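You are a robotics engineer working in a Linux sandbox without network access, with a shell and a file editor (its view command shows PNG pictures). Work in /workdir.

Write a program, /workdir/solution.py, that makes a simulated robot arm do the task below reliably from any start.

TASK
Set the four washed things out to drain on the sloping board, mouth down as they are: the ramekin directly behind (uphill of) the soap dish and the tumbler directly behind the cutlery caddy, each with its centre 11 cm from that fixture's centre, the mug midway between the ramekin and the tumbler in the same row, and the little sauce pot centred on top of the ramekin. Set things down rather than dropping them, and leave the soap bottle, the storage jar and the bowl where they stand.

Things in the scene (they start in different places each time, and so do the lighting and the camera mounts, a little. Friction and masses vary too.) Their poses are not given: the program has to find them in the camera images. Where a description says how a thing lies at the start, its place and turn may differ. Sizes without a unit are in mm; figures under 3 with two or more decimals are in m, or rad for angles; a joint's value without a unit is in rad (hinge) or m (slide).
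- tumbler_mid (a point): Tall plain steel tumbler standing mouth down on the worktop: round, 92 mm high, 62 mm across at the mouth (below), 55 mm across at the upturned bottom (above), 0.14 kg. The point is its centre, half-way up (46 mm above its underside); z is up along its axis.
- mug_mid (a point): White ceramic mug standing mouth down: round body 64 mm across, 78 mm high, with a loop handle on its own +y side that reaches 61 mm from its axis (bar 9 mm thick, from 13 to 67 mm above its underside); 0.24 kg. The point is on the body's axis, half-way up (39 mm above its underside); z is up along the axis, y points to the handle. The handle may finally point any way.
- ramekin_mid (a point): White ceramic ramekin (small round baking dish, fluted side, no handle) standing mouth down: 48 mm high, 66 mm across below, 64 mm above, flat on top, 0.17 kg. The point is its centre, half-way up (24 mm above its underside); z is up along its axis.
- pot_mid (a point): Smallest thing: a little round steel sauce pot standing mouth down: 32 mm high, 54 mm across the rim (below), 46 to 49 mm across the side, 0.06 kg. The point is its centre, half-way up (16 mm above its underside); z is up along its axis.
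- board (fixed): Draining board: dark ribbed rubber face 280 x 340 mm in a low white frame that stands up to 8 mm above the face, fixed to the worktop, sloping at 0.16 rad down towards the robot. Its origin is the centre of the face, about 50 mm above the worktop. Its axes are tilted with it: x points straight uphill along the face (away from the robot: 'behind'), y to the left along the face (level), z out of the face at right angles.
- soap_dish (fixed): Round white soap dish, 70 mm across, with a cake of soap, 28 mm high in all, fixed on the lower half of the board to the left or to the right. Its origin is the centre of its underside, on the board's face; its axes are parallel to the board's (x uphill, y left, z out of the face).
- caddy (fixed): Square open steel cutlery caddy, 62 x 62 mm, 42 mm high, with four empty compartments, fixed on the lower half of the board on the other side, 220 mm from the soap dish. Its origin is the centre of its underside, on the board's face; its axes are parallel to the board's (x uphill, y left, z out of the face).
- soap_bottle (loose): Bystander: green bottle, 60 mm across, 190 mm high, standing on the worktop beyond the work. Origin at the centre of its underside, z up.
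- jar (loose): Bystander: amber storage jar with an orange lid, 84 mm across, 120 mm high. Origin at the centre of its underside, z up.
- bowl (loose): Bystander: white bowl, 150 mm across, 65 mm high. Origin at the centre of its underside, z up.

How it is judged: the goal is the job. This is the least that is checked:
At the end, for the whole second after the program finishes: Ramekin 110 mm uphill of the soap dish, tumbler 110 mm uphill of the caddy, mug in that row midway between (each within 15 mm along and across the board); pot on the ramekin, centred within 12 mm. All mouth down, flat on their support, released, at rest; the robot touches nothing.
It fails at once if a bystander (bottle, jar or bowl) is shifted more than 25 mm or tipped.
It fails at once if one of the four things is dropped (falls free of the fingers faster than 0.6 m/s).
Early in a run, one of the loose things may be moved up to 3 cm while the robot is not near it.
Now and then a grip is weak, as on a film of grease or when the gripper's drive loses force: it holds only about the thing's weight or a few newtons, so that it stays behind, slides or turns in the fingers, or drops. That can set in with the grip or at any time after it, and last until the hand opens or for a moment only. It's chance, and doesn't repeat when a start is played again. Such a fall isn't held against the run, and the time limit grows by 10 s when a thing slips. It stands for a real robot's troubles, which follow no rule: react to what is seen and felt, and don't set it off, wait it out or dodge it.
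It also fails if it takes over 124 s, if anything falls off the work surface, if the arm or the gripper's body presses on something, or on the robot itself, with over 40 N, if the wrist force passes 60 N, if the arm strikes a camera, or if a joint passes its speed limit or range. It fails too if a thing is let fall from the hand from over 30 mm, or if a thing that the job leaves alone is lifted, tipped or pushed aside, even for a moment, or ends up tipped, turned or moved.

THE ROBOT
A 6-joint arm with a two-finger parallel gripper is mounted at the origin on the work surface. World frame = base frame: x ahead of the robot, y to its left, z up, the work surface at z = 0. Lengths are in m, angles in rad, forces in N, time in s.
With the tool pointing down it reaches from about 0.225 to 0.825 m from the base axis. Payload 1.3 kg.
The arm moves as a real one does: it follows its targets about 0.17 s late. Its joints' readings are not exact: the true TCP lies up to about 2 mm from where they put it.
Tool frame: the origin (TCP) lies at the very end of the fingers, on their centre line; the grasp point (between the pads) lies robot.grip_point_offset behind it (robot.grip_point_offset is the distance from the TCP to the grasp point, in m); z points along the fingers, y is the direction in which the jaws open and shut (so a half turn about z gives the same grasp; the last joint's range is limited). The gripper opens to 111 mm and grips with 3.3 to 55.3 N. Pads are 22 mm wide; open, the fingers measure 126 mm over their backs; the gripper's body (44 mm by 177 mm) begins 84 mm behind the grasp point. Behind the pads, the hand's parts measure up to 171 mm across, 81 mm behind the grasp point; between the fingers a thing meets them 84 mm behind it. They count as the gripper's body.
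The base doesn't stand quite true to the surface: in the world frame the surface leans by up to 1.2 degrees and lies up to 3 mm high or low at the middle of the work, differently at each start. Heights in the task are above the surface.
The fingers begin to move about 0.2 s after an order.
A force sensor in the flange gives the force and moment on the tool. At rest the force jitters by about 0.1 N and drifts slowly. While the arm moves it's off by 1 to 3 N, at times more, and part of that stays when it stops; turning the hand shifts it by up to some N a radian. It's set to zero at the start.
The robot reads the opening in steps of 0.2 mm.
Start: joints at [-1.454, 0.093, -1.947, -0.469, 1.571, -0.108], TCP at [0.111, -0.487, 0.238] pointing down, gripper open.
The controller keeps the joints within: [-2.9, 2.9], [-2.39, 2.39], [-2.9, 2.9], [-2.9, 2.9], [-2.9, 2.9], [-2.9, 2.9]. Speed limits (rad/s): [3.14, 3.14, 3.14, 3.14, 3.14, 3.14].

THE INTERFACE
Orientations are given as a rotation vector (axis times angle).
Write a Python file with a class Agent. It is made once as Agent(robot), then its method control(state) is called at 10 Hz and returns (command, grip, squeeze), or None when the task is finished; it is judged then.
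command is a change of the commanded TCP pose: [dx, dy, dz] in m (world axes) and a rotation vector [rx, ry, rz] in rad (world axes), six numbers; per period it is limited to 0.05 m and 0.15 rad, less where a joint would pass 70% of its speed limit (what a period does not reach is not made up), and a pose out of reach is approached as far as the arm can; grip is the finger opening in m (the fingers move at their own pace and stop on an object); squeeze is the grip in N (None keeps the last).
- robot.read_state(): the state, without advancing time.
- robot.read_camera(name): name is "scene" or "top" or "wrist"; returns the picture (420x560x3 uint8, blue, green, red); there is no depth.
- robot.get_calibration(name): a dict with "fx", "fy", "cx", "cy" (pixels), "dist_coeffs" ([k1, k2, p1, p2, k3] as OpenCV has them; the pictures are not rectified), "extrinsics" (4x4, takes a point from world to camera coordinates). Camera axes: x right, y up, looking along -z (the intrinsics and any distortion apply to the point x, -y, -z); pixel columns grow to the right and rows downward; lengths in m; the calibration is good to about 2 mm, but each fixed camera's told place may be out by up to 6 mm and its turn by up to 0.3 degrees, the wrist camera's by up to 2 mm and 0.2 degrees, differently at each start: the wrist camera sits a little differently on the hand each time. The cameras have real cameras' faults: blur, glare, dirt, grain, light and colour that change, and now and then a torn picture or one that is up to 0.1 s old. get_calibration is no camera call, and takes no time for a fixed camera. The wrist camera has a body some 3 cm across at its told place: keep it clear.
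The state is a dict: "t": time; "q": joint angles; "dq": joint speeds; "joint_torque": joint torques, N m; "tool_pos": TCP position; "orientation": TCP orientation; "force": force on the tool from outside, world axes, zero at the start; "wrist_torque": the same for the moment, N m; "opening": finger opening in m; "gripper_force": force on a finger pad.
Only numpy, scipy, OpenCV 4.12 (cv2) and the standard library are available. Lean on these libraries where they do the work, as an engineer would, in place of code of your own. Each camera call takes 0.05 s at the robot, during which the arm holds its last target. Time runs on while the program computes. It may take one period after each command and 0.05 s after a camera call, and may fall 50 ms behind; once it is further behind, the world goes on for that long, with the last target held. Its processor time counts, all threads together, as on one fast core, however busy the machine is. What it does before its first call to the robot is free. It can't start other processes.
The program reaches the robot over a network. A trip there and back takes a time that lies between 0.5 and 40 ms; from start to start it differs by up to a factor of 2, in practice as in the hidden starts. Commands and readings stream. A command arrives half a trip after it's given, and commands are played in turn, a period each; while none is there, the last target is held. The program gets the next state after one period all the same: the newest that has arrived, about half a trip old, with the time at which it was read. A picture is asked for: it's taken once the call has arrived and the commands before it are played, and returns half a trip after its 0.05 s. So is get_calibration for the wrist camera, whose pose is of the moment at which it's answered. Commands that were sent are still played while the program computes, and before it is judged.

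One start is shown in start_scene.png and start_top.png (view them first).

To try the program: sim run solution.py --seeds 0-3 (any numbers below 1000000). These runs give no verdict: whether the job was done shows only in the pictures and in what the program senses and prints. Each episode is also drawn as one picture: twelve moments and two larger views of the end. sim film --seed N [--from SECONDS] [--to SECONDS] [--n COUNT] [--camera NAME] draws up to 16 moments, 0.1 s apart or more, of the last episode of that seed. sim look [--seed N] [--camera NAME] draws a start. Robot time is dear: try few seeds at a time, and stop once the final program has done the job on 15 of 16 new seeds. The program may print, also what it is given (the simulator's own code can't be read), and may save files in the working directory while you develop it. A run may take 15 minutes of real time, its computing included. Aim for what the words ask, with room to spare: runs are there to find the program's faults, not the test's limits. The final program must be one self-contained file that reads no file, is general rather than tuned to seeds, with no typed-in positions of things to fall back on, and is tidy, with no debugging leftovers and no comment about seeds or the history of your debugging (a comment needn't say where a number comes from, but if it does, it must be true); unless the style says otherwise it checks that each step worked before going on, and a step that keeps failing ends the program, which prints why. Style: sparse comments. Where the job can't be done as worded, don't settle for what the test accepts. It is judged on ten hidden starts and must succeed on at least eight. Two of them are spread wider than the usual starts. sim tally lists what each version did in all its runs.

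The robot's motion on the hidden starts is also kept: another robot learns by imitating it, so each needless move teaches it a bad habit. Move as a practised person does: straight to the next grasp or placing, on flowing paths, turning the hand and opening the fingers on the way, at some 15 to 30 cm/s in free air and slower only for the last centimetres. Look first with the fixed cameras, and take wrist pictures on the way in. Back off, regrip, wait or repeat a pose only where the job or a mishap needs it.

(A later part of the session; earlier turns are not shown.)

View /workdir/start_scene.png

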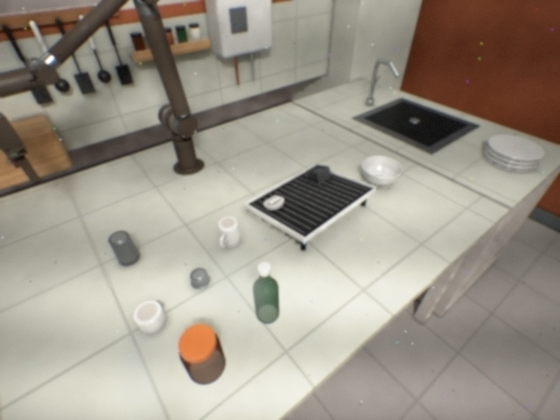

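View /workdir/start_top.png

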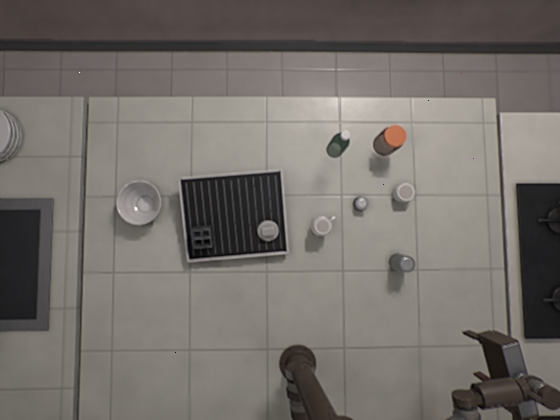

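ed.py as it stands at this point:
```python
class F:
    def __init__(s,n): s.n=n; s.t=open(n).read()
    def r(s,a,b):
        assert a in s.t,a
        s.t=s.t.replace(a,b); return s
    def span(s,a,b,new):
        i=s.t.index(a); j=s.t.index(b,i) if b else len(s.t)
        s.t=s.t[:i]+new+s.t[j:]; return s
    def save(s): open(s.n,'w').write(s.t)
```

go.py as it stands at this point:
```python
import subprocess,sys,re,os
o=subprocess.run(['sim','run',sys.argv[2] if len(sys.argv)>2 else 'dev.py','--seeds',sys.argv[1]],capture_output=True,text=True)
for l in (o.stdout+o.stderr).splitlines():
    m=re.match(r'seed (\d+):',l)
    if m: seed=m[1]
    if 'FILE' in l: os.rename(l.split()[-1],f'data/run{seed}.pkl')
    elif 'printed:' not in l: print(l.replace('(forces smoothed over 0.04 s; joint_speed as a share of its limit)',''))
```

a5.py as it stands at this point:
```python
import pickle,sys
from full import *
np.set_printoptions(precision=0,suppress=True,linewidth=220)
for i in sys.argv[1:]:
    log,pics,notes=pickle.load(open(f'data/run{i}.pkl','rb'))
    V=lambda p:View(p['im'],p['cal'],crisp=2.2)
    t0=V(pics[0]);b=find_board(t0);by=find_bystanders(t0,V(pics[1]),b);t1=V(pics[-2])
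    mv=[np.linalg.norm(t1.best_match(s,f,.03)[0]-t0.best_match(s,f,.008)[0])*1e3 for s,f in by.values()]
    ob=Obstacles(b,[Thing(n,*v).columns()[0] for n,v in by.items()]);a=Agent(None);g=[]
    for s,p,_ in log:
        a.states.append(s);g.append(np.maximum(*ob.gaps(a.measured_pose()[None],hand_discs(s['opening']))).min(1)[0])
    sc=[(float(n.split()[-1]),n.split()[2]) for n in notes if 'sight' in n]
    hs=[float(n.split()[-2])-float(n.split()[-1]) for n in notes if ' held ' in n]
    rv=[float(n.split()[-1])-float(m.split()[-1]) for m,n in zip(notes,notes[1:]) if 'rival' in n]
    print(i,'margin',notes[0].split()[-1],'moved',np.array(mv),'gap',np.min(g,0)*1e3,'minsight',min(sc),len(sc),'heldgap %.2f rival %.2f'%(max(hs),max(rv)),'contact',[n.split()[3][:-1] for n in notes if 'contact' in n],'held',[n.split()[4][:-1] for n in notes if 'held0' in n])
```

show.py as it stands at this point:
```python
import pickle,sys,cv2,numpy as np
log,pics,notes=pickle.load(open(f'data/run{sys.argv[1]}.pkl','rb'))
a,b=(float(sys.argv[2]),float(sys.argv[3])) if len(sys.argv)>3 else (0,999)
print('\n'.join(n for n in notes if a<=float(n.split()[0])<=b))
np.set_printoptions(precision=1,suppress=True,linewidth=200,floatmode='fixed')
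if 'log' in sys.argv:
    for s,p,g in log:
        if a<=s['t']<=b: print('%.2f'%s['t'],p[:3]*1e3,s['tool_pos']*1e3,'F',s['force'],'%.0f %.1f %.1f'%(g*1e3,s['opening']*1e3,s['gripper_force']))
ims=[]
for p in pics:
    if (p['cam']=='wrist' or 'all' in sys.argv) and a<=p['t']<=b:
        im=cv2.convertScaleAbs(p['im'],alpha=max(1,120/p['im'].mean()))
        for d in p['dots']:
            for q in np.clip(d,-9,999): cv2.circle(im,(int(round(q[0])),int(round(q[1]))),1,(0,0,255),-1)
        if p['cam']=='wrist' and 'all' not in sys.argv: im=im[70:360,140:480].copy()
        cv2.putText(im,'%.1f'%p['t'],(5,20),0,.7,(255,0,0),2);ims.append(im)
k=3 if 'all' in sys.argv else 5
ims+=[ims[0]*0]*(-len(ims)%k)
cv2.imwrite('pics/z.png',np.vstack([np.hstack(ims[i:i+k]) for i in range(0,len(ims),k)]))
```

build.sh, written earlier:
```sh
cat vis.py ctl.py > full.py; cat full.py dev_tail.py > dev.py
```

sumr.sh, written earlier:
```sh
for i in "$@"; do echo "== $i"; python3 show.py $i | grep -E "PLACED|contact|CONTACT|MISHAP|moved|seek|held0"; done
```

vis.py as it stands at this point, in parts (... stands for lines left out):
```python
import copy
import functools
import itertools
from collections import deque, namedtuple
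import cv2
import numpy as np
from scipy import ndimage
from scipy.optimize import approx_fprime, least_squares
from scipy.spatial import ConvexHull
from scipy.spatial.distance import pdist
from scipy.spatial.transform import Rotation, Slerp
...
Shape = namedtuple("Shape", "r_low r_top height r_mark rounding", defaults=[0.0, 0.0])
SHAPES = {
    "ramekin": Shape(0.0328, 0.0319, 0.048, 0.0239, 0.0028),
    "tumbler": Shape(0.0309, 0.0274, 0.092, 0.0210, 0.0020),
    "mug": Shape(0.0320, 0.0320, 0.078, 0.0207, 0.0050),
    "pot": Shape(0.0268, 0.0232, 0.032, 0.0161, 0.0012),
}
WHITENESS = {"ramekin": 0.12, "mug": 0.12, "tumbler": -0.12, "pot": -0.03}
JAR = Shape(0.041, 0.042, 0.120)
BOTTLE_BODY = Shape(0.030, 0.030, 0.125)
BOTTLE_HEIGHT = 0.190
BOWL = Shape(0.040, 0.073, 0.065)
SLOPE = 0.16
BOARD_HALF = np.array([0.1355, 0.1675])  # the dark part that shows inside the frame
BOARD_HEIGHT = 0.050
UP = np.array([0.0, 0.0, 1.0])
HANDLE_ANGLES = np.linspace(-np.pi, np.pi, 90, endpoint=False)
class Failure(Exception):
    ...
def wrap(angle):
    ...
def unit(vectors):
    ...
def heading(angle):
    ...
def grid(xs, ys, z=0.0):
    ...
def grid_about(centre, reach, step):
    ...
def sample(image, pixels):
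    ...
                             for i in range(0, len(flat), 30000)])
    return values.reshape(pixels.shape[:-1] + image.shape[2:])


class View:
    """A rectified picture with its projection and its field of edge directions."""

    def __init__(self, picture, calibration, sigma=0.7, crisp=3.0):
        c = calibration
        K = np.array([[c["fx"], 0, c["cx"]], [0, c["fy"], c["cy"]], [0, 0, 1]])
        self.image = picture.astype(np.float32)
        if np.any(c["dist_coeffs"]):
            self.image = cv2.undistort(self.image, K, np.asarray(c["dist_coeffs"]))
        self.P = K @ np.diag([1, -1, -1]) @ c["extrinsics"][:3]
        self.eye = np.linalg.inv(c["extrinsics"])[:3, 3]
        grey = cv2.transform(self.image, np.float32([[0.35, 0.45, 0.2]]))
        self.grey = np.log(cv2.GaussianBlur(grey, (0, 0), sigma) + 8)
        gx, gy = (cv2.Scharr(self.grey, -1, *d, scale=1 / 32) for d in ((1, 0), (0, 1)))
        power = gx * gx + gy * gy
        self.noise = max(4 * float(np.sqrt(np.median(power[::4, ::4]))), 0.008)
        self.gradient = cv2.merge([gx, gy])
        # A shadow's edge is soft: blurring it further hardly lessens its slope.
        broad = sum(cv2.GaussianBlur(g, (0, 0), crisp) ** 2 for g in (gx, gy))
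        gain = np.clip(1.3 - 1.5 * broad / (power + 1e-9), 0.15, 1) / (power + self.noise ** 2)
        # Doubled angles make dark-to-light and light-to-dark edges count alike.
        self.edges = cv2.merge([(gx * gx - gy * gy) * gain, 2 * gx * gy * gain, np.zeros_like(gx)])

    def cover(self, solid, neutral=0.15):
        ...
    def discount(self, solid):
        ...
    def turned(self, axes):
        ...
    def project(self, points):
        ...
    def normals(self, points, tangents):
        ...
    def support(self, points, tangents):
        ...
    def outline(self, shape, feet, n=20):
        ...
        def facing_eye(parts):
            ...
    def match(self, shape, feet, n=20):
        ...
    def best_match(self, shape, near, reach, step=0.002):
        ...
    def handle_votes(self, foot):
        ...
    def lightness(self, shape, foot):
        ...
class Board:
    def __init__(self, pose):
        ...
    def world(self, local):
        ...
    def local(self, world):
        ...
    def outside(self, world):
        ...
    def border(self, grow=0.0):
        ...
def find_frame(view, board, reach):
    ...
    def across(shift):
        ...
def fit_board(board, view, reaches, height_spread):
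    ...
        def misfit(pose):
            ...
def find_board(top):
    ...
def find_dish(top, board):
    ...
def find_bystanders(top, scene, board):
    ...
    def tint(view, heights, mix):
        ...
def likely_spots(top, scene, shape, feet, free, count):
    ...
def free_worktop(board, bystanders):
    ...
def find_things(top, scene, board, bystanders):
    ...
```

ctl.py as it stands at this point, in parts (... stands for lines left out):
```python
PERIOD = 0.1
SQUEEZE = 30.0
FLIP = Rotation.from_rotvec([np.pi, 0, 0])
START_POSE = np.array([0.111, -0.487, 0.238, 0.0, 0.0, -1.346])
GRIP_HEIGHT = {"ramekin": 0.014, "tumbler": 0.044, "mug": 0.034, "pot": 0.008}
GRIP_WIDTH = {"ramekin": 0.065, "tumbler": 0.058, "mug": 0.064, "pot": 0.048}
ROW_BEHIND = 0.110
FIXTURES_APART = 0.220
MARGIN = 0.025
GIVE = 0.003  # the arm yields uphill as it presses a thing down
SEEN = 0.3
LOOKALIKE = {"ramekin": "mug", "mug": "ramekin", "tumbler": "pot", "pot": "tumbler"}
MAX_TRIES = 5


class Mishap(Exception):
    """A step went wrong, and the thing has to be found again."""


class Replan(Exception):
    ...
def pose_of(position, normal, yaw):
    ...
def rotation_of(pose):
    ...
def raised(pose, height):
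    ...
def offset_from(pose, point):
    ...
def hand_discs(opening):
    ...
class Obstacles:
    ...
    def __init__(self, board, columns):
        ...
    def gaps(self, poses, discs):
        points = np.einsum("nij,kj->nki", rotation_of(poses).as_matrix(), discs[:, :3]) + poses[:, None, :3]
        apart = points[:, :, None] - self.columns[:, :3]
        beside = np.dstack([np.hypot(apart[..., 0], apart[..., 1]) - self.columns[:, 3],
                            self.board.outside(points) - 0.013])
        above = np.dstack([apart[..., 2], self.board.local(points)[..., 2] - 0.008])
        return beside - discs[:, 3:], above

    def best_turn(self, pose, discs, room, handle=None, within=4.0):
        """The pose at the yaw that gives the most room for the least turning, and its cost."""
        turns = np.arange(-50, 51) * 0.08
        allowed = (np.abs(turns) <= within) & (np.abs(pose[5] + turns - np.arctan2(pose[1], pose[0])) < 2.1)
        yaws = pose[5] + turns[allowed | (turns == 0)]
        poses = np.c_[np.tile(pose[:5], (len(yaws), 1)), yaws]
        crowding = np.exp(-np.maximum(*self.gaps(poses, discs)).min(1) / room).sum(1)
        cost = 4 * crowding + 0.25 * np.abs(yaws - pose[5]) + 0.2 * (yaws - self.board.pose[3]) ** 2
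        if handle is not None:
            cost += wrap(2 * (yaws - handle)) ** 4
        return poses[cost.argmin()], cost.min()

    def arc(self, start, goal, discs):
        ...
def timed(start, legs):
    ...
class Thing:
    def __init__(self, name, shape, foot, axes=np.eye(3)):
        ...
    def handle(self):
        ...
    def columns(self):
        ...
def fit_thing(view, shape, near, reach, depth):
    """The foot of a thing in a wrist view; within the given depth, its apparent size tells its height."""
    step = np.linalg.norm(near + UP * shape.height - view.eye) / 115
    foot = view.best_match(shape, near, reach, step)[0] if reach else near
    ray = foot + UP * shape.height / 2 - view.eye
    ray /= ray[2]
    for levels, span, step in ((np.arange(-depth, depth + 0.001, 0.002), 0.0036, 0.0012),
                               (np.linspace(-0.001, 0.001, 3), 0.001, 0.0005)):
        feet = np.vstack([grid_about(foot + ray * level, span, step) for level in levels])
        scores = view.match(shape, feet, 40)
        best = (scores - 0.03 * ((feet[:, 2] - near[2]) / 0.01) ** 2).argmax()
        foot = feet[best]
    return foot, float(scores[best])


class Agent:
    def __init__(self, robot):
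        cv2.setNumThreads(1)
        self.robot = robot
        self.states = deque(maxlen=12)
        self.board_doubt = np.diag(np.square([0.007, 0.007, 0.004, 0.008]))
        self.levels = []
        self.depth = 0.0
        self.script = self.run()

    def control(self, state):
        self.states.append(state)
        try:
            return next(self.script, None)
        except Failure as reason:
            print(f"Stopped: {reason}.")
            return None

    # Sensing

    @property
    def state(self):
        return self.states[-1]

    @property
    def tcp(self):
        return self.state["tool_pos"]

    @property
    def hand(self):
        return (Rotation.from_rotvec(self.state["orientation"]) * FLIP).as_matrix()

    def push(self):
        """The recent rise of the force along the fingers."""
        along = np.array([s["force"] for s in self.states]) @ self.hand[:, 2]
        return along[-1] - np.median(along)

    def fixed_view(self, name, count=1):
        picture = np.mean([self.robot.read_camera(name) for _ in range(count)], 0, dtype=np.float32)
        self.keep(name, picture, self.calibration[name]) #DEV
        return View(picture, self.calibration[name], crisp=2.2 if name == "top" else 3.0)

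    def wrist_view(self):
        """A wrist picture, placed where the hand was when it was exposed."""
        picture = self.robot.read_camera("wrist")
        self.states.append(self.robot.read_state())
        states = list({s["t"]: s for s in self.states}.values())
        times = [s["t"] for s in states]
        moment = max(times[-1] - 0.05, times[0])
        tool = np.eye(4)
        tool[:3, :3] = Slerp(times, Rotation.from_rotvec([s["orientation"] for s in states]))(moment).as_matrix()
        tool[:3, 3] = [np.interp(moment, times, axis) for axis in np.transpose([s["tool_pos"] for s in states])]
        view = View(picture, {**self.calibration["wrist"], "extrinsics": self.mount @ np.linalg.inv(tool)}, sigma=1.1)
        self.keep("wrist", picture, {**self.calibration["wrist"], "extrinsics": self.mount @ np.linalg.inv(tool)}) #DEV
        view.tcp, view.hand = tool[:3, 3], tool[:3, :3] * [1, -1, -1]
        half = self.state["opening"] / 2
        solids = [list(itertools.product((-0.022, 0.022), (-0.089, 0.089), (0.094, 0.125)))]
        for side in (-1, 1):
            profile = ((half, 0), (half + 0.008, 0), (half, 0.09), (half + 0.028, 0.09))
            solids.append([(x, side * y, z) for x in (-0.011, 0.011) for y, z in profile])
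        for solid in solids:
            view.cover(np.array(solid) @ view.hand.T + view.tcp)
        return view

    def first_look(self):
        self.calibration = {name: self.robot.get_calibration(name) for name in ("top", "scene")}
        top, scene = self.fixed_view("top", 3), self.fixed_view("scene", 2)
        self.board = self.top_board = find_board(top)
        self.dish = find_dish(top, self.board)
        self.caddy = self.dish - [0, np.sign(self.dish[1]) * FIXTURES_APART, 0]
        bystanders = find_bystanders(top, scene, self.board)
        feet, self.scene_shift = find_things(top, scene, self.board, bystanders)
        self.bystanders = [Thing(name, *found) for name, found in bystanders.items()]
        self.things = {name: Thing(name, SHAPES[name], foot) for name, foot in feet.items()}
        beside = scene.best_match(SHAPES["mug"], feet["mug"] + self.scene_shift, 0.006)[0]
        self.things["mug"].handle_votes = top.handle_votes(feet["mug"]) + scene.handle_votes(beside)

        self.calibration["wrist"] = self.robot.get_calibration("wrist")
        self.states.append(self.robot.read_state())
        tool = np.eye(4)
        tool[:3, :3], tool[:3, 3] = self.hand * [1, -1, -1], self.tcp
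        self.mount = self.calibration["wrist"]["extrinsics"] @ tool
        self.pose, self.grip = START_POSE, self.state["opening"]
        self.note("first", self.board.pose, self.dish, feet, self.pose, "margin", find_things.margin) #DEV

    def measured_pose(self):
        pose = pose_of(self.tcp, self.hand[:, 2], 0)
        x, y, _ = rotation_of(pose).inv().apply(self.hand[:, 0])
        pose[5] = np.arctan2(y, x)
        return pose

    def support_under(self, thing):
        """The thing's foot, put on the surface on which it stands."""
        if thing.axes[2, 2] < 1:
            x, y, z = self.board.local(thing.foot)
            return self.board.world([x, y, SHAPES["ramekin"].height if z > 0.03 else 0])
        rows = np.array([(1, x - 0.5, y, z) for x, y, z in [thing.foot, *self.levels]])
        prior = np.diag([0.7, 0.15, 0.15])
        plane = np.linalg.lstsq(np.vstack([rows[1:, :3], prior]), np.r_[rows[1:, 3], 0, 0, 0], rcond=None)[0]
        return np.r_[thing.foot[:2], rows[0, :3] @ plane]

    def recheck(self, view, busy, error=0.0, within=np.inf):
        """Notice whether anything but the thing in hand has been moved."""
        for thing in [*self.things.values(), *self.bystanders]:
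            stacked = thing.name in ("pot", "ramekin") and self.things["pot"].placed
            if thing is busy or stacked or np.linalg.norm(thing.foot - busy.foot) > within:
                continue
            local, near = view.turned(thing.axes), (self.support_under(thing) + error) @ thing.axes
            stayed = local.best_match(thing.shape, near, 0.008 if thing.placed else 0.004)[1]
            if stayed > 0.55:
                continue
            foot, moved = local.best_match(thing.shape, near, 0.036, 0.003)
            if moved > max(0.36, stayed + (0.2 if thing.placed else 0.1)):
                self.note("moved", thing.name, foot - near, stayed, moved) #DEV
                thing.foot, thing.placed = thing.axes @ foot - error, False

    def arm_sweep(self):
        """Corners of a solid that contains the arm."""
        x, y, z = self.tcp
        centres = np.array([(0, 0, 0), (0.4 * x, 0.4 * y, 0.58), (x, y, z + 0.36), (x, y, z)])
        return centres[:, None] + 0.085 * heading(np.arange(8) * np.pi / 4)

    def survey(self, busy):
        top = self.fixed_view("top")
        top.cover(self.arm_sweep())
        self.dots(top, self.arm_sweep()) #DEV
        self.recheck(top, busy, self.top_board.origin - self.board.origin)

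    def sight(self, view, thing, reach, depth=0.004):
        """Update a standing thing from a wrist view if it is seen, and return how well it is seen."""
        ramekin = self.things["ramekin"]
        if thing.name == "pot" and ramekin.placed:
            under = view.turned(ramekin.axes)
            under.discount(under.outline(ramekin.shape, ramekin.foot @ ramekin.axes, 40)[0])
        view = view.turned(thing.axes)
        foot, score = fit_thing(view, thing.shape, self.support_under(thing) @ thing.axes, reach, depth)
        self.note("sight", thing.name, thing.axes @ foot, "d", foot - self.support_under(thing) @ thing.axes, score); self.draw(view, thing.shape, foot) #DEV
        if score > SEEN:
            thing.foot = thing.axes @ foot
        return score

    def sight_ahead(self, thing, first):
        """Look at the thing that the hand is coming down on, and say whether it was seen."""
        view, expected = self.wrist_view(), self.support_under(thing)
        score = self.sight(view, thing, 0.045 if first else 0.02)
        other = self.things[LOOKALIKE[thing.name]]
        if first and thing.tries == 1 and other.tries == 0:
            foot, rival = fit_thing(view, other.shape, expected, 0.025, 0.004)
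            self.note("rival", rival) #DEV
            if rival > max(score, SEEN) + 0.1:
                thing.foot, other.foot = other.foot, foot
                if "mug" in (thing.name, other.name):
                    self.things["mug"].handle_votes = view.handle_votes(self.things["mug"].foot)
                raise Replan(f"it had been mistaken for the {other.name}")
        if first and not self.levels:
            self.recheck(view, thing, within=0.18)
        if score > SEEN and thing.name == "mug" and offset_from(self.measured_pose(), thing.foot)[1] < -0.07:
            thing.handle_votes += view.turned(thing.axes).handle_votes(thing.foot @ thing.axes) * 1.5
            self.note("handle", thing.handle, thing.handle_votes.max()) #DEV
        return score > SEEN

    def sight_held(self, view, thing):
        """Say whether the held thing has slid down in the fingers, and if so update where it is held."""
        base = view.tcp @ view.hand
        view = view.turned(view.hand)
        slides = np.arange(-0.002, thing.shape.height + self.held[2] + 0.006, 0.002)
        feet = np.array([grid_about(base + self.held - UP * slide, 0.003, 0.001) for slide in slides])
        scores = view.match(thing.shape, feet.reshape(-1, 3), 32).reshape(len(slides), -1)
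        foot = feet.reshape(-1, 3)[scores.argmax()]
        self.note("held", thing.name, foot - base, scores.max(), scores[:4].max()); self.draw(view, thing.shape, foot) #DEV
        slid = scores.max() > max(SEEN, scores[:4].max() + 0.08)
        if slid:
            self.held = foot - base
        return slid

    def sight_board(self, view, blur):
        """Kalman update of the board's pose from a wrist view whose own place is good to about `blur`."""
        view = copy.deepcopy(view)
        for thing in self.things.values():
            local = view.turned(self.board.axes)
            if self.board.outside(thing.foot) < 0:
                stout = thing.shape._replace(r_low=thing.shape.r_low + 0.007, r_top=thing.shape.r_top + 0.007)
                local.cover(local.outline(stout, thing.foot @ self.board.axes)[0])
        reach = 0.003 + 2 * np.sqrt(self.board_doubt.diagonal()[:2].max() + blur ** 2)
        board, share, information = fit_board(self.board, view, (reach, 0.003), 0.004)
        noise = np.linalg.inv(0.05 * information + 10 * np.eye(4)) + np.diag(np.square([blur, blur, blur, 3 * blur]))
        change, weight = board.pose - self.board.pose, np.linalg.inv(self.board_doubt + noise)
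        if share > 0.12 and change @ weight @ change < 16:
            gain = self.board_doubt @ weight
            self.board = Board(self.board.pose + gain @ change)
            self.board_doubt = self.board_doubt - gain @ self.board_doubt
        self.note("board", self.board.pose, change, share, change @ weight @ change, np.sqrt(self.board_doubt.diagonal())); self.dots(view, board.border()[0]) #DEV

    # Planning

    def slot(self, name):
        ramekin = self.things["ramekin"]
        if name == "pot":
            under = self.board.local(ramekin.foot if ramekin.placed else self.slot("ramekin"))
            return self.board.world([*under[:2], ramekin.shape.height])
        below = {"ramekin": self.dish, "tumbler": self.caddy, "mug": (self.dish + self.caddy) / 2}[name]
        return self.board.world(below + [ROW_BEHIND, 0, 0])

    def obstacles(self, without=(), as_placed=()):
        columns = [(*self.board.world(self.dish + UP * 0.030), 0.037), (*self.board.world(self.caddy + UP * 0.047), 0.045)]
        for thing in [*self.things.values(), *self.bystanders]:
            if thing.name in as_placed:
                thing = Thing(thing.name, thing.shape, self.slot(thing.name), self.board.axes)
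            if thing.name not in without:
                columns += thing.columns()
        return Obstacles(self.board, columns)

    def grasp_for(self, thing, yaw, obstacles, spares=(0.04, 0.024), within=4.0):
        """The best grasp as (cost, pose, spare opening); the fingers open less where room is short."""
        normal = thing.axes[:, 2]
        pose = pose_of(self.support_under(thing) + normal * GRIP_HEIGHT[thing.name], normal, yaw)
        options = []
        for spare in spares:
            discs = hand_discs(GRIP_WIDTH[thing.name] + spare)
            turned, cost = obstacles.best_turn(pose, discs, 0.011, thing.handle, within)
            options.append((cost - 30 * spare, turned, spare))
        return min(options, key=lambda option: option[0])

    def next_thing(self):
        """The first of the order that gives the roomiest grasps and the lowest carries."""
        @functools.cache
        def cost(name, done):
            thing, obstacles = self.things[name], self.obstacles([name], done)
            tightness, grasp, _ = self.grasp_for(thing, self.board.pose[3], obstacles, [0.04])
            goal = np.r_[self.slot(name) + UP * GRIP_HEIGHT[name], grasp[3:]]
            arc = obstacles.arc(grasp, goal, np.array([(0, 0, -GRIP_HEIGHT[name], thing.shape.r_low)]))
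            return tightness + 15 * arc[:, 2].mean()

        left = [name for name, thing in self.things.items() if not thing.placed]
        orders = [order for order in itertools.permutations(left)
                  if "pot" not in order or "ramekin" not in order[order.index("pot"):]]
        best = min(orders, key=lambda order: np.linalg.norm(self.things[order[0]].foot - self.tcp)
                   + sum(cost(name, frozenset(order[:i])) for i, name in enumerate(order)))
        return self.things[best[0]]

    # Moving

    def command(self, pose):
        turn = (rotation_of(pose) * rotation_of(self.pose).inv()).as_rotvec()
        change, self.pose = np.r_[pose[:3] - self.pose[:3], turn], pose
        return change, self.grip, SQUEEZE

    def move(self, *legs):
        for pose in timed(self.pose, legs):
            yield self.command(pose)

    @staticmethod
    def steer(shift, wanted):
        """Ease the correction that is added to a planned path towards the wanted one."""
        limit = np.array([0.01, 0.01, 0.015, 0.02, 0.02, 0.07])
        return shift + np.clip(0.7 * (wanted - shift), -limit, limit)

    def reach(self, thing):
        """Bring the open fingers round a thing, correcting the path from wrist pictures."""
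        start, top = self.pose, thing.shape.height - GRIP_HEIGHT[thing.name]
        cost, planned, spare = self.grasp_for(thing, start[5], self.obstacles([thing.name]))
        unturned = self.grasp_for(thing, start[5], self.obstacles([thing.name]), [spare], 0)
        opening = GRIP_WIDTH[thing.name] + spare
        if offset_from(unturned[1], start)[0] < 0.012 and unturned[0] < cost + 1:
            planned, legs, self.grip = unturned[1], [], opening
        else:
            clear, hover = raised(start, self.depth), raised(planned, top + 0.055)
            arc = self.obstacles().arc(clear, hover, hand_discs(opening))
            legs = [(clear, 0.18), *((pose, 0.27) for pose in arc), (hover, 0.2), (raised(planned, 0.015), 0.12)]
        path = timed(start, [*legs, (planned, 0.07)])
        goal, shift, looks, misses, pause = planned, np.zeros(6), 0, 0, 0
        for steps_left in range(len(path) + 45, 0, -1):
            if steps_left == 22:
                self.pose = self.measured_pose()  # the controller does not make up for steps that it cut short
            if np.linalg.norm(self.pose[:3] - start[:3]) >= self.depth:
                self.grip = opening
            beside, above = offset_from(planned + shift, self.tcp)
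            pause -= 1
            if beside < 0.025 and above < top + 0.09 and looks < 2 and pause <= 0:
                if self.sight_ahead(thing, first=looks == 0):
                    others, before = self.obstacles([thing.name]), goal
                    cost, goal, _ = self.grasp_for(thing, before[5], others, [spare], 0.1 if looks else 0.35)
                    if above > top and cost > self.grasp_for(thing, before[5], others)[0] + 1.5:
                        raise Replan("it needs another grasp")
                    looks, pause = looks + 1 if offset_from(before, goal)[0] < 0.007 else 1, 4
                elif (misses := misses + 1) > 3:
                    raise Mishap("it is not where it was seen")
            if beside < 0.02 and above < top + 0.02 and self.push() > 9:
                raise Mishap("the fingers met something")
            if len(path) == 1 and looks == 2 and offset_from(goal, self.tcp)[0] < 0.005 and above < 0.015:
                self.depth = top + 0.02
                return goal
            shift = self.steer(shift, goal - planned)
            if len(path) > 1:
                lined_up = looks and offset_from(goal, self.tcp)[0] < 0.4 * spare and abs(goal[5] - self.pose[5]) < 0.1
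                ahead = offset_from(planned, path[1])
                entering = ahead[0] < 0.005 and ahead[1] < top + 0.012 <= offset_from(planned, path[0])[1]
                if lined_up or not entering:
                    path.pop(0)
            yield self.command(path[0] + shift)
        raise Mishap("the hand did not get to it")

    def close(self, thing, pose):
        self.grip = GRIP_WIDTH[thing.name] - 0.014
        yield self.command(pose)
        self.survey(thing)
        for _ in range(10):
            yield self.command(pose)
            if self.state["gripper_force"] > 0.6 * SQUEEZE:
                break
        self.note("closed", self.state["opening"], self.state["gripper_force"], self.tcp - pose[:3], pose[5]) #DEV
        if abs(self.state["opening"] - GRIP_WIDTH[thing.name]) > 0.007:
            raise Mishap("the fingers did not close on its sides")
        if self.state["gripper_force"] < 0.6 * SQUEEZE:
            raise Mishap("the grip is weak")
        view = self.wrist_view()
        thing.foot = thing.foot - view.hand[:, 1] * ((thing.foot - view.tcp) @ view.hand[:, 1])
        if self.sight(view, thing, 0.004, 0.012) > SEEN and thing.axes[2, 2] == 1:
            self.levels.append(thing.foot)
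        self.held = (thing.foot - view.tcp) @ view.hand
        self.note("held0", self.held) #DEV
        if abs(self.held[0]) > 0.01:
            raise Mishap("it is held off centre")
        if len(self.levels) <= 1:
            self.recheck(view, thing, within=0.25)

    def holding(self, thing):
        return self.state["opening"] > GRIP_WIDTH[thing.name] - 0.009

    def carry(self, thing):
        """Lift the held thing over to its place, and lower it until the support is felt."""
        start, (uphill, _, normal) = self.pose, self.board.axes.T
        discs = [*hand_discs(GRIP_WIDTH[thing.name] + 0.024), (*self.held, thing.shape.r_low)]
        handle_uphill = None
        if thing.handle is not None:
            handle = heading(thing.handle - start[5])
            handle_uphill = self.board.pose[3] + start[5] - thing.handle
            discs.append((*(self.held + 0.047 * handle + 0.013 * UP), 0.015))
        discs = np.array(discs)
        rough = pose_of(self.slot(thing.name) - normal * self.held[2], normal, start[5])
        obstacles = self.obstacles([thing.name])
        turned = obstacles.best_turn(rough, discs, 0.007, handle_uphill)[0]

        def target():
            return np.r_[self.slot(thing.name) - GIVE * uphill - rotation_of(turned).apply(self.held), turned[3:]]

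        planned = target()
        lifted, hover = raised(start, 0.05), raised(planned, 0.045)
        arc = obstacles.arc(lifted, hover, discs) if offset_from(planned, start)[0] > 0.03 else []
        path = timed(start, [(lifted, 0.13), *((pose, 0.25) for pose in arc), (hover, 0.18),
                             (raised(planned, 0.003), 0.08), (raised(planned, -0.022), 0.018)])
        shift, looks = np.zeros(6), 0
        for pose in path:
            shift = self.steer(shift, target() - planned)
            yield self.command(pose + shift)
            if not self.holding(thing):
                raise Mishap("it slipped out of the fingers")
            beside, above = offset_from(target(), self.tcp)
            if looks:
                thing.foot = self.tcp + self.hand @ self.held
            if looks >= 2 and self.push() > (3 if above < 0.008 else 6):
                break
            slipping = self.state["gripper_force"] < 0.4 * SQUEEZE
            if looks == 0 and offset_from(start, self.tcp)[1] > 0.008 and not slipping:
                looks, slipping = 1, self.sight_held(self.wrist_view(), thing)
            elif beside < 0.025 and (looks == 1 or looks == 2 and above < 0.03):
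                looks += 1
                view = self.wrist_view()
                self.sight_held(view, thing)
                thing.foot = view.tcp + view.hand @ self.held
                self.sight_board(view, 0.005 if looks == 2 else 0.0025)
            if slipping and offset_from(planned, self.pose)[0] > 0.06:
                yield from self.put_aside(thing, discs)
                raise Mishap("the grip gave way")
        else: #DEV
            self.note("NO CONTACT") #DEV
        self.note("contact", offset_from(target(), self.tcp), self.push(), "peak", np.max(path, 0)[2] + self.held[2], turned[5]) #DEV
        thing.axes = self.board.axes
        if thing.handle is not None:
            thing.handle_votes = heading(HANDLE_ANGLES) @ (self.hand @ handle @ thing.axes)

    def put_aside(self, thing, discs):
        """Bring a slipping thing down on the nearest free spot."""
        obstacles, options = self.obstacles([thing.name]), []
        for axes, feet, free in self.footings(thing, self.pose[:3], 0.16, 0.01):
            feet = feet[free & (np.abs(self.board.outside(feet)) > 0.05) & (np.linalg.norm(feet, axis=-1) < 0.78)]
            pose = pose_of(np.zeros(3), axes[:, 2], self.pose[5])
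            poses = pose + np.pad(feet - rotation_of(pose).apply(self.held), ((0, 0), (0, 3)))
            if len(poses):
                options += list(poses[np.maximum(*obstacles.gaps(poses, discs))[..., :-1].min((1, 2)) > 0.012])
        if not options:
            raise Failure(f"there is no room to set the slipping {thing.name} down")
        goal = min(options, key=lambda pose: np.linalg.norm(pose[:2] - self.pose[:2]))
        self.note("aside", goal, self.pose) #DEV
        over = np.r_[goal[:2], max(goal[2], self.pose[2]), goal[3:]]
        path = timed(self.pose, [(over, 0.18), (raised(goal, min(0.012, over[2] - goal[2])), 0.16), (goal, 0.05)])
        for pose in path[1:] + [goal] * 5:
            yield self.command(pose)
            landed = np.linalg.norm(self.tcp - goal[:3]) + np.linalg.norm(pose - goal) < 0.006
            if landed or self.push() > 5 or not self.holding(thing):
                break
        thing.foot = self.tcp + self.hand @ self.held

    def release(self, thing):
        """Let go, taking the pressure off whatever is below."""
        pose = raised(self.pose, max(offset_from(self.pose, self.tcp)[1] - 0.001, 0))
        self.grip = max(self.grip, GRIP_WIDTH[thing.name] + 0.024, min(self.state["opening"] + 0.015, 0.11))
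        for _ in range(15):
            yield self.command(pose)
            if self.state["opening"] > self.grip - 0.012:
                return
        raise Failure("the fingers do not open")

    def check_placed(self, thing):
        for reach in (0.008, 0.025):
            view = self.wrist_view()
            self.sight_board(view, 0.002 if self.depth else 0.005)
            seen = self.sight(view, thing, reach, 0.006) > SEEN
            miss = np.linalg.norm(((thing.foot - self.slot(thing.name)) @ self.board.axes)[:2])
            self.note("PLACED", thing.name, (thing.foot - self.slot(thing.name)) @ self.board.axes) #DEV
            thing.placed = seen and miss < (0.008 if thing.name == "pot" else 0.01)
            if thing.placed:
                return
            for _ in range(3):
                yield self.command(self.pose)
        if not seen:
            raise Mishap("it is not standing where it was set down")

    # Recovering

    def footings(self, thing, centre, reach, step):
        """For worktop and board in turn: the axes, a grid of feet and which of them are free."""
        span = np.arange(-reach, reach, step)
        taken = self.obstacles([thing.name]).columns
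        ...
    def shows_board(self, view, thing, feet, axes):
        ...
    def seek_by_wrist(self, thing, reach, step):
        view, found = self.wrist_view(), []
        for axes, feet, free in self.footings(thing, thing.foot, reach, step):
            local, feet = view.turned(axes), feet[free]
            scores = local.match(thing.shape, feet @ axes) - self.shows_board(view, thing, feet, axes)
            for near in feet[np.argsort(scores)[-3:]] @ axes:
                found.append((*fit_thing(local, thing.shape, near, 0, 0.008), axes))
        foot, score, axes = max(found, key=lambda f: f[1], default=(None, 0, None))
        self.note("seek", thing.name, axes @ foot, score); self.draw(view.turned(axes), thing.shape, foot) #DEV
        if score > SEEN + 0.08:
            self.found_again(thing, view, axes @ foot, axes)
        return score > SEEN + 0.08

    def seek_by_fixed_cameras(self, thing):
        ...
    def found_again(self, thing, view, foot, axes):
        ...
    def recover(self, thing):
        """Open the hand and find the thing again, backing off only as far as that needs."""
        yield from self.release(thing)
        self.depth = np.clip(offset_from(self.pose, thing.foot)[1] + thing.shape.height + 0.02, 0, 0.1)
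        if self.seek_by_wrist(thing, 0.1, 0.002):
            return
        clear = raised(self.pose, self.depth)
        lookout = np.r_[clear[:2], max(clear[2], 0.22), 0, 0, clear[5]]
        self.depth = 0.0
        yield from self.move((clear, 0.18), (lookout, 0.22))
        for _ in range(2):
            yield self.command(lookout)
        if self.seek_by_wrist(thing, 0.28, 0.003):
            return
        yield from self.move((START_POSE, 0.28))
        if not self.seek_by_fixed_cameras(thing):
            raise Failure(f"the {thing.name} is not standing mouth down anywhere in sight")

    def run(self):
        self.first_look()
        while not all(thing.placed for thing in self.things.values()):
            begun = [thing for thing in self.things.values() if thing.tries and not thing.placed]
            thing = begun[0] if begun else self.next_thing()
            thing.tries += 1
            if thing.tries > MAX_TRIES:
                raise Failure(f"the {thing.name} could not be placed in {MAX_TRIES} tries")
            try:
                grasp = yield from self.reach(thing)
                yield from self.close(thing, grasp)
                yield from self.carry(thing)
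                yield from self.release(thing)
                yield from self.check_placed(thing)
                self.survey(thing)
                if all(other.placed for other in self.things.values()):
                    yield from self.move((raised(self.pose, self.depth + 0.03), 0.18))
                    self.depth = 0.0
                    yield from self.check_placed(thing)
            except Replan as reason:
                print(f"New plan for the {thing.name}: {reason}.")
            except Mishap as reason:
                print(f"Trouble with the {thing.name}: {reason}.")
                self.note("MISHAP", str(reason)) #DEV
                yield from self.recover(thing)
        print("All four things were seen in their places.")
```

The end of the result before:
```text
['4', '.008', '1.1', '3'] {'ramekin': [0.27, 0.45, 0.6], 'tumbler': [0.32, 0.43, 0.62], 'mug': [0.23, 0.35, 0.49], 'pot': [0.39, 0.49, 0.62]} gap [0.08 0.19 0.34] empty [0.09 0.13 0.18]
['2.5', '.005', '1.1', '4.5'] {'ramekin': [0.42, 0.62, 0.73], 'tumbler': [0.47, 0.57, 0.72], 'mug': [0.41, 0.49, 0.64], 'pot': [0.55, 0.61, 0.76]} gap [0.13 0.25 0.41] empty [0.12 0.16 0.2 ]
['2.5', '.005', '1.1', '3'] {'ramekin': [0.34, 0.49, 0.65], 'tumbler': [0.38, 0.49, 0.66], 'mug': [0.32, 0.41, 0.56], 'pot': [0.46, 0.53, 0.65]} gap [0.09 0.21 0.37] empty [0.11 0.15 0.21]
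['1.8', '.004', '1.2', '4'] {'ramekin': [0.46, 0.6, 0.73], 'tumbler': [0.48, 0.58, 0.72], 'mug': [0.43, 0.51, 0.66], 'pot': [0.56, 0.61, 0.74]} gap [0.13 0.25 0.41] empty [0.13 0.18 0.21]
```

```bash
cd /workdir; python3 - <<'E'
from ed import F
v=F('vis.py')
v.r("sigma=0.7, crisp=3.0","sigma=0.7, crisp=3.0, grain=4.0").r("max(4 * float(np.sqrt(np.median(power[::4, ::4]))), 0.008)","grain * max(float(np.sqrt(np.median(power[::4, ::4]))), 0.002)").save()
c=F('ctl.py')
c.r('''        view = View(picture, {**self.calibration["wrist"], "extrinsics": self.mount @ np.linalg.inv(tool)}, sigma=1.1)''','''        calibration = {**self.calibration["wrist"], "extrinsics": self.mount @ np.linalg.inv(tool)}
        view = View(picture, calibration, sigma=1.1, crisp=4.5, grain=2.5)''')
c.r("SEEN + 0.08","SURELY_SEEN").r("SEEN = 0.3\n","SEEN = 0.3\nSURELY_SEEN = 0.4\n")
c.r('''        crowding = np.exp(-np.maximum(*self.gaps(poses, discs)).min(1) / room).sum(1)
        cost = 4 * crowding +''','''        gaps = np.maximum(*self.gaps(poses, discs)).min(1)
        crowding = 4 * np.exp(-gaps / room).sum(1) + 10 * np.exp(-gaps[:, :-1] / 0.005).sum(1)
        cost = crowding +''').r("cost += wrap(2 * (yaws - handle)) ** 4","askew = np.abs(wrap(2 * (yaws - handle))) / 2\n            cost += (askew / 0.6) ** 4 + 100 * (askew > 0.95)")
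c.r('''            stayed = local.best_match(thing.shape, near, 0.008 if thing.placed else 0.004)[1]
''','''            settled = thing.placed or thing in self.bystanders
            stayed = local.best_match(thing.shape, near, 0.008 if settled else 0.004)[1]
''').r("max(0.36, stayed + (0.2 if thing.placed else 0.1))","max(SURELY_SEEN, stayed + (0.2 if settled else 0.1))")
c.r('''        change, weight = board.pose - self.board.pose, np.linalg.inv(self.board_doubt + noise)
        if share > 0.12 and change @ weight @ change < 16:
            gain = self.board_doubt @ weight
            self.board = Board(self.board.pose + gain @ change)
            self.board_doubt = self.board_doubt - gain @ self.board_doubt
''','''        change, weight = board.pose - self.board.pose, np.linalg.inv(self.board_doubt + noise)
        if share > 0.12 and change @ weight @ change < 16:
            gain = self.board_doubt @ weight
            self.board = Board(self.board.pose + gain @ change)
            self.board_doubt = self.board_doubt - gain @ self.board_doubt
            for bystander in self.bystanders:  # they share the top camera's error
                bystander.foot = bystander.foot + (gain @ change)[:3]
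''')
c.r('''        discs = np.array(discs)
        rough =''','''        if thing.name == "pot":
            facing = self.board.pose[3]  # jaws across the slope cannot nudge it downhill
        discs = np.array(discs)
        rough =''').r("handle_uphill","facing")
c.r("        turned = obstacles.best_turn(rough, discs, 0.007, facing)[0]\n","        turned = obstacles.best_turn(rough, discs, 0.007, facing, 0.25 if thing.name == \"pot\" else 0.5)[0]\n        give, creep = (0.0, 0.012) if thing.name == \"pot\" else (GIVE, 0.018)\n").r("GIVE * uphill","give * uphill").r("GIVE = 0.003","GIVE = 0.0025")
c.r("room, handle=None, within=4.0):","room, facing, leeway, within=4.0):").r("if handle is not None:\n            askew = np.abs(wrap(2 * (yaws - handle)))","if facing is not None:\n            askew = np.abs(wrap(2 * (yaws - facing)))").r("askew / 0.6","askew / leeway").r("0.011, thing.handle, within","0.011, thing.handle, 0.6, within")
c.r("(raised(planned, 0.003), 0.08), (raised(planned, -0.022), 0.018)])","(raised(planned, doubt), 0.08), (raised(planned, -0.02), creep)])").r("        lifted, hover = raised","        doubt = 0.003 + 2 * np.sqrt(self.board_doubt[2, 2])\n        lifted, hover = raised")
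c.r("self.push() > (3 if above < 0.008 else 6)","self.push() > (3 if above < 0.01 else 6)")
c.span("    def release","    # Recovering",'''    def release(self, thing, gently=False):
        """Let go, taking the pressure off whatever is below."""
        pose = raised(self.pose, max(offset_from(self.pose, self.tcp)[1] - 0.001, 0))
        if gently:
            # An arm that springs back while the fingers open would set the thing sliding.
            pose, width = np.r_[self.tcp, self.pose[3:]], self.state["opening"]
            for self.grip in [self.grip] * 3 + [width + 0.001, width + 0.003, width + 0.006]:
                yield self.command(pose)
        self.grip = max(self.grip, GRIP_WIDTH[thing.name] + 0.024, min(self.state["opening"] + 0.015, 0.11))
        for _ in range(15):
            yield self.command(pose)
            if self.state["opening"] > self.grip - 0.012:
                return
        raise Failure("the fingers do not open")

    def check_placed(self, thing):
        """A thing well inside its tolerance passes at once; any other must also be seen to rest."""
        tolerance = 0.008 if thing.name == "pot" else 0.01
        for look in range(3):
            view, before = self.wrist_view(), thing.foot
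            self.sight_board(view, 0.002 if self.depth else 0.005)
            seen = self.sight(view, thing, 0.025 if look else 0.008, 0.006) > SEEN
            miss, drift = (np.linalg.norm(((thing.foot - point) @ self.board.axes)[:2])
                           for point in (self.slot(thing.name), before))
            self.note("PLACED", thing.name, (thing.foot - self.slot(thing.name)) @ self.board.axes) #DEV
            resting = seen and look > 0 and drift < 0.002
            thing.placed = seen and miss < tolerance - (0 if resting else 0.003)
            if thing.placed or resting:
                return
            for _ in range(3):
                yield self.command(self.pose)
        if not seen:
            raise Mishap("it is not standing where it was set down")

''')
c.r("                yield from self.release(thing)\n                yield from self.check","                yield from self.release(thing, gently=thing.name == \"pot\")\n                yield from self.check")
c.r("            except Replan","                if not thing.placed:\n                    print(f\"The {thing.name} is off its place and is set again.\")\n            except Replan")
c.save()
E
sh build.sh; python3 go.py 17-21 | grep -vE "drawn|All four"; sh sumr.sh $(seq 17 21) | grep -E "==|MISHAP|seek|NO CON|PLACED|moved"; python3 a5.py $(seq 17 21); t=$(python3 show.py 20 | grep "PLACED pot" | head -1| cut -d' ' -f1); python3 show.py 20 $(python3 -c "print($t-1.6,$t+.3)") log | grep -v board
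```

```text
seed 17: ran (41.66 s, 0.69 s of it while the program computed)
  peaks : {'wrist_N': 20.75, 'joint_speed': 0.48}
seed 18: ran (41.67 s, 0.73 s of it while the program computed)
  peaks : {'wrist_N': 13.58, 'joint_speed': 0.35}
seed 19: ran (44.48 s, 0.38 s of it while the program computed)
  peaks : {'wrist_N': 22.88, 'joint_speed': 0.39}
seed 20: ran (43.19 s, 0.73 s of it while the program computed)
  peaks : {'wrist_N': 12.43, 'joint_speed': 0.4}
    Trouble with the pot: the grip gave way.
seed 21: ran (40.27 s, 0.63 s of it while the program computed)
  peaks : {'wrist_N': 8.89, 'joint_speed': 0.31}
5 run
== 17
3.86 moved jar [15.0 -12.0 0.0] 0.147 0.485
10.18 PLACED ramekin [0.1 0.0 7.0]
10.18 moved tumbler [9.0 -6.0 0.0] 0.519 0.691
10.18 moved mug [24.0 9.0 0.0] 0.159 0.651
10.18 moved pot [9.0 -6.0 0.0] 0.467 0.654
18.83 PLACED mug [-0.6 -1.4 -1.0]
29.49 PLACED pot [0.5 -0.4 1.0]
38.73 PLACED tumbler [-2.1 -1.1 -1.0]
40.02 PLACED tumbler [-2.0 -1.9 -5.0]
== 18
4.29 moved pot [15.0 -6.0 0.0] 0.191 0.497
9.81 PLACED ramekin [1.4 1.3 6.0]
18.49 PLACED mug [2.2 4.8 1.0]
29.87 PLACED pot [-1.3 0.4 1.0]
38.75 PLACED tumbler [-2.1 1.5 -0.0]
40.02 PLACED tumbler [-1.2 1.7 -1.0]
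== 19
4.27 moved mug [-30.0 3.0 0.0] 0.081 0.409
10.45 PLACED ramekin [0.5 -0.1 5.0]
21.89 PLACED pot [-3.3 -1.3 2.0]
31.32 PLACED mug [-0.2 1.6 -2.0]
41.66 PLACED tumbler [-1.1 0.4 -2.0]
42.92 PLACED tumbler [-0.7 0.3 -5.0]
== 20
9.70 PLACED ramekin [0.5 0.8 2.0]
9.70 moved tumbler [-18.0 -3.0 0.0] 0.154 0.546
14.57 MISHAP the grip gave way
15.06 seek pot [627.8 -327.3 3.0] 0.682
22.77 PLACED pot [-0.4 -0.2 -2.0]
31.00 PLACED mug [1.0 1.6 -3.0]
40.33 PLACED tumbler [0.8 1.5 1.0]
41.62 PLACED tumbler [1.3 1.8 0.0]
== 21
10.77 PLACED ramekin [2.4 1.0 -1.0]
10.77 moved pot [18.0 -6.0 0.0] 0.182 0.789
21.16 PLACED pot [2.0 0.3 -3.0]
29.47 PLACED mug [-0.4 1.5 -3.0]
37.48 PLACED tumbler [-0.9 -1.7 1.0]
38.73 PLACED tumbler [1.5 -2.6 1.0]
17 margin 0.687 moved [0. 0. 0.] gap [ 41.  17. 105.  11.] minsight (0.472, 'mug') 17 heldgap 0.01 rival -0.30 contact ['3.0', '-1.1', '0.3', '-1.8'] held ['-18.7', '-37.6', '-10.6', '-44.6']
18 margin 0.466 moved [0. 0. 0.] gap [ 40.  24. 102.   9.] minsight (0.329, 'mug') 17 heldgap 0.02 rival -0.18 contact ['4.5', '-4.8', '1.8', '1.1'] held ['-15.5', '-39.7', '-6.6', '-39.6']
19 margin 0.620 moved [0. 0. 0.] gap [26. 55. 61. 10.] minsight (0.442, 'mug') 17 heldgap 0.00 rival -0.28 contact ['2.5', '2.2', '-3.2', '-3.6'] held ['-20.6', '-11.6', '-37.7', '-45.6']
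20 margin 0.713 moved [2. 3. 0.] gap [ 31.  53. 104.   6.] minsight (0.467, 'tumbler') 21 heldgap 0.00 rival -0.31 contact ['6.3', '-3.4', '-2.4', '-3.9'] held ['-10.6', '-10.6', '-8.1', '-35.6', '-47.5']
21 margin 0.638 moved [0. 0. 0.] gap [46.  1. 84. -7.] minsight (0.433, 'ramekin') 18 heldgap 0.00 rival -0.15 contact ['-6.1', '-3.8', '-5.5', '-2.7'] held ['-11.6', '-6.5', '-42.6', '-45.6']
21.67 contact [2.0 -3.4] 4.706 peak 0.144 -0.146
22.77 sight pot [638.3 237.6 103.4] d [-2.3 -0.9 -2.0] 0.621
22.77 PLACED pot [-0.4 -0.2 -2.0]
21.27 [638.2 236.5 108.6] [638.0 236.5 112.7] F [-4.4 -3.9 -1.1] 34 47.3 29.9
21.37 [638.4 236.5 107.4] [638.2 236.5 111.5] F [-5.1 -4.4 -1.3] 34 47.3 29.9
21.47 [638.6 236.5 106.2] [638.3 236.6 110.3] F [-5.6 -3.9 -0.9] 34 47.3 29.9
21.57 [638.8 236.5 105.0] [639.1 236.9 110.3] F [-5.7 -4.0  1.3] 34 47.3 30.0
21.67 [639.8 237.2 110.4] [639.8 237.2 110.4] F [-6.9 -4.5  3.6] 34 47.3 30.0
21.77 [639.8 237.2 110.4] [640.5 237.5 110.5] F [-7.3 -4.3  6.7] 34 47.3 30.1
21.87 [639.8 237.2 110.4] [640.6 237.5 110.5] F [-7.2 -4.5  6.7] 34 47.3 30.1
21.97 [639.8 237.2 110.4] [640.5 237.5 110.5] F [-5.7 -4.3  6.1] 48 47.3 30.1
22.07 [639.8 237.2 110.4] [640.5 237.5 110.5] F [-5.5 -4.0  6.3] 50 47.3 30.1
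22.17 [639.8 237.2 110.4] [640.5 237.5 110.5] F [-5.4 -4.2  6.4] 53 47.3 30.1
22.27 [639.8 237.2 110.4] [640.4 237.4 110.2] F [-4.4 -3.8  3.9] 72 48.2 2.0
22.37 [639.8 237.2 110.4] [639.1 236.9 108.1] F [-5.2 -4.0  3.4] 72 49.7 1.9
22.47 [639.8 237.2 110.4] [638.0 236.4 106.5] F [-3.8 -4.1 -1.0] 72 52.2 0.2
22.57 [639.8 237.2 110.4] [638.4 236.4 107.5] F [-3.9 -3.7  0.9] 72 57.5 0.0
22.67 [639.5 237.2 112.6] [637.9 236.2 106.4] F [-4.2 -3.9 -1.1] 72 69.4 0.0
22.95 [638.5 237.2 118.7] [639.5 236.8 108.4] F [-4.1 -3.7 -0.4] 72 72.0 0.0
23.05 [636.5 236.6 130.3] [639.5 236.8 108.5] F [-4.0 -3.9 -1.0] 72 72.0 0.0
```

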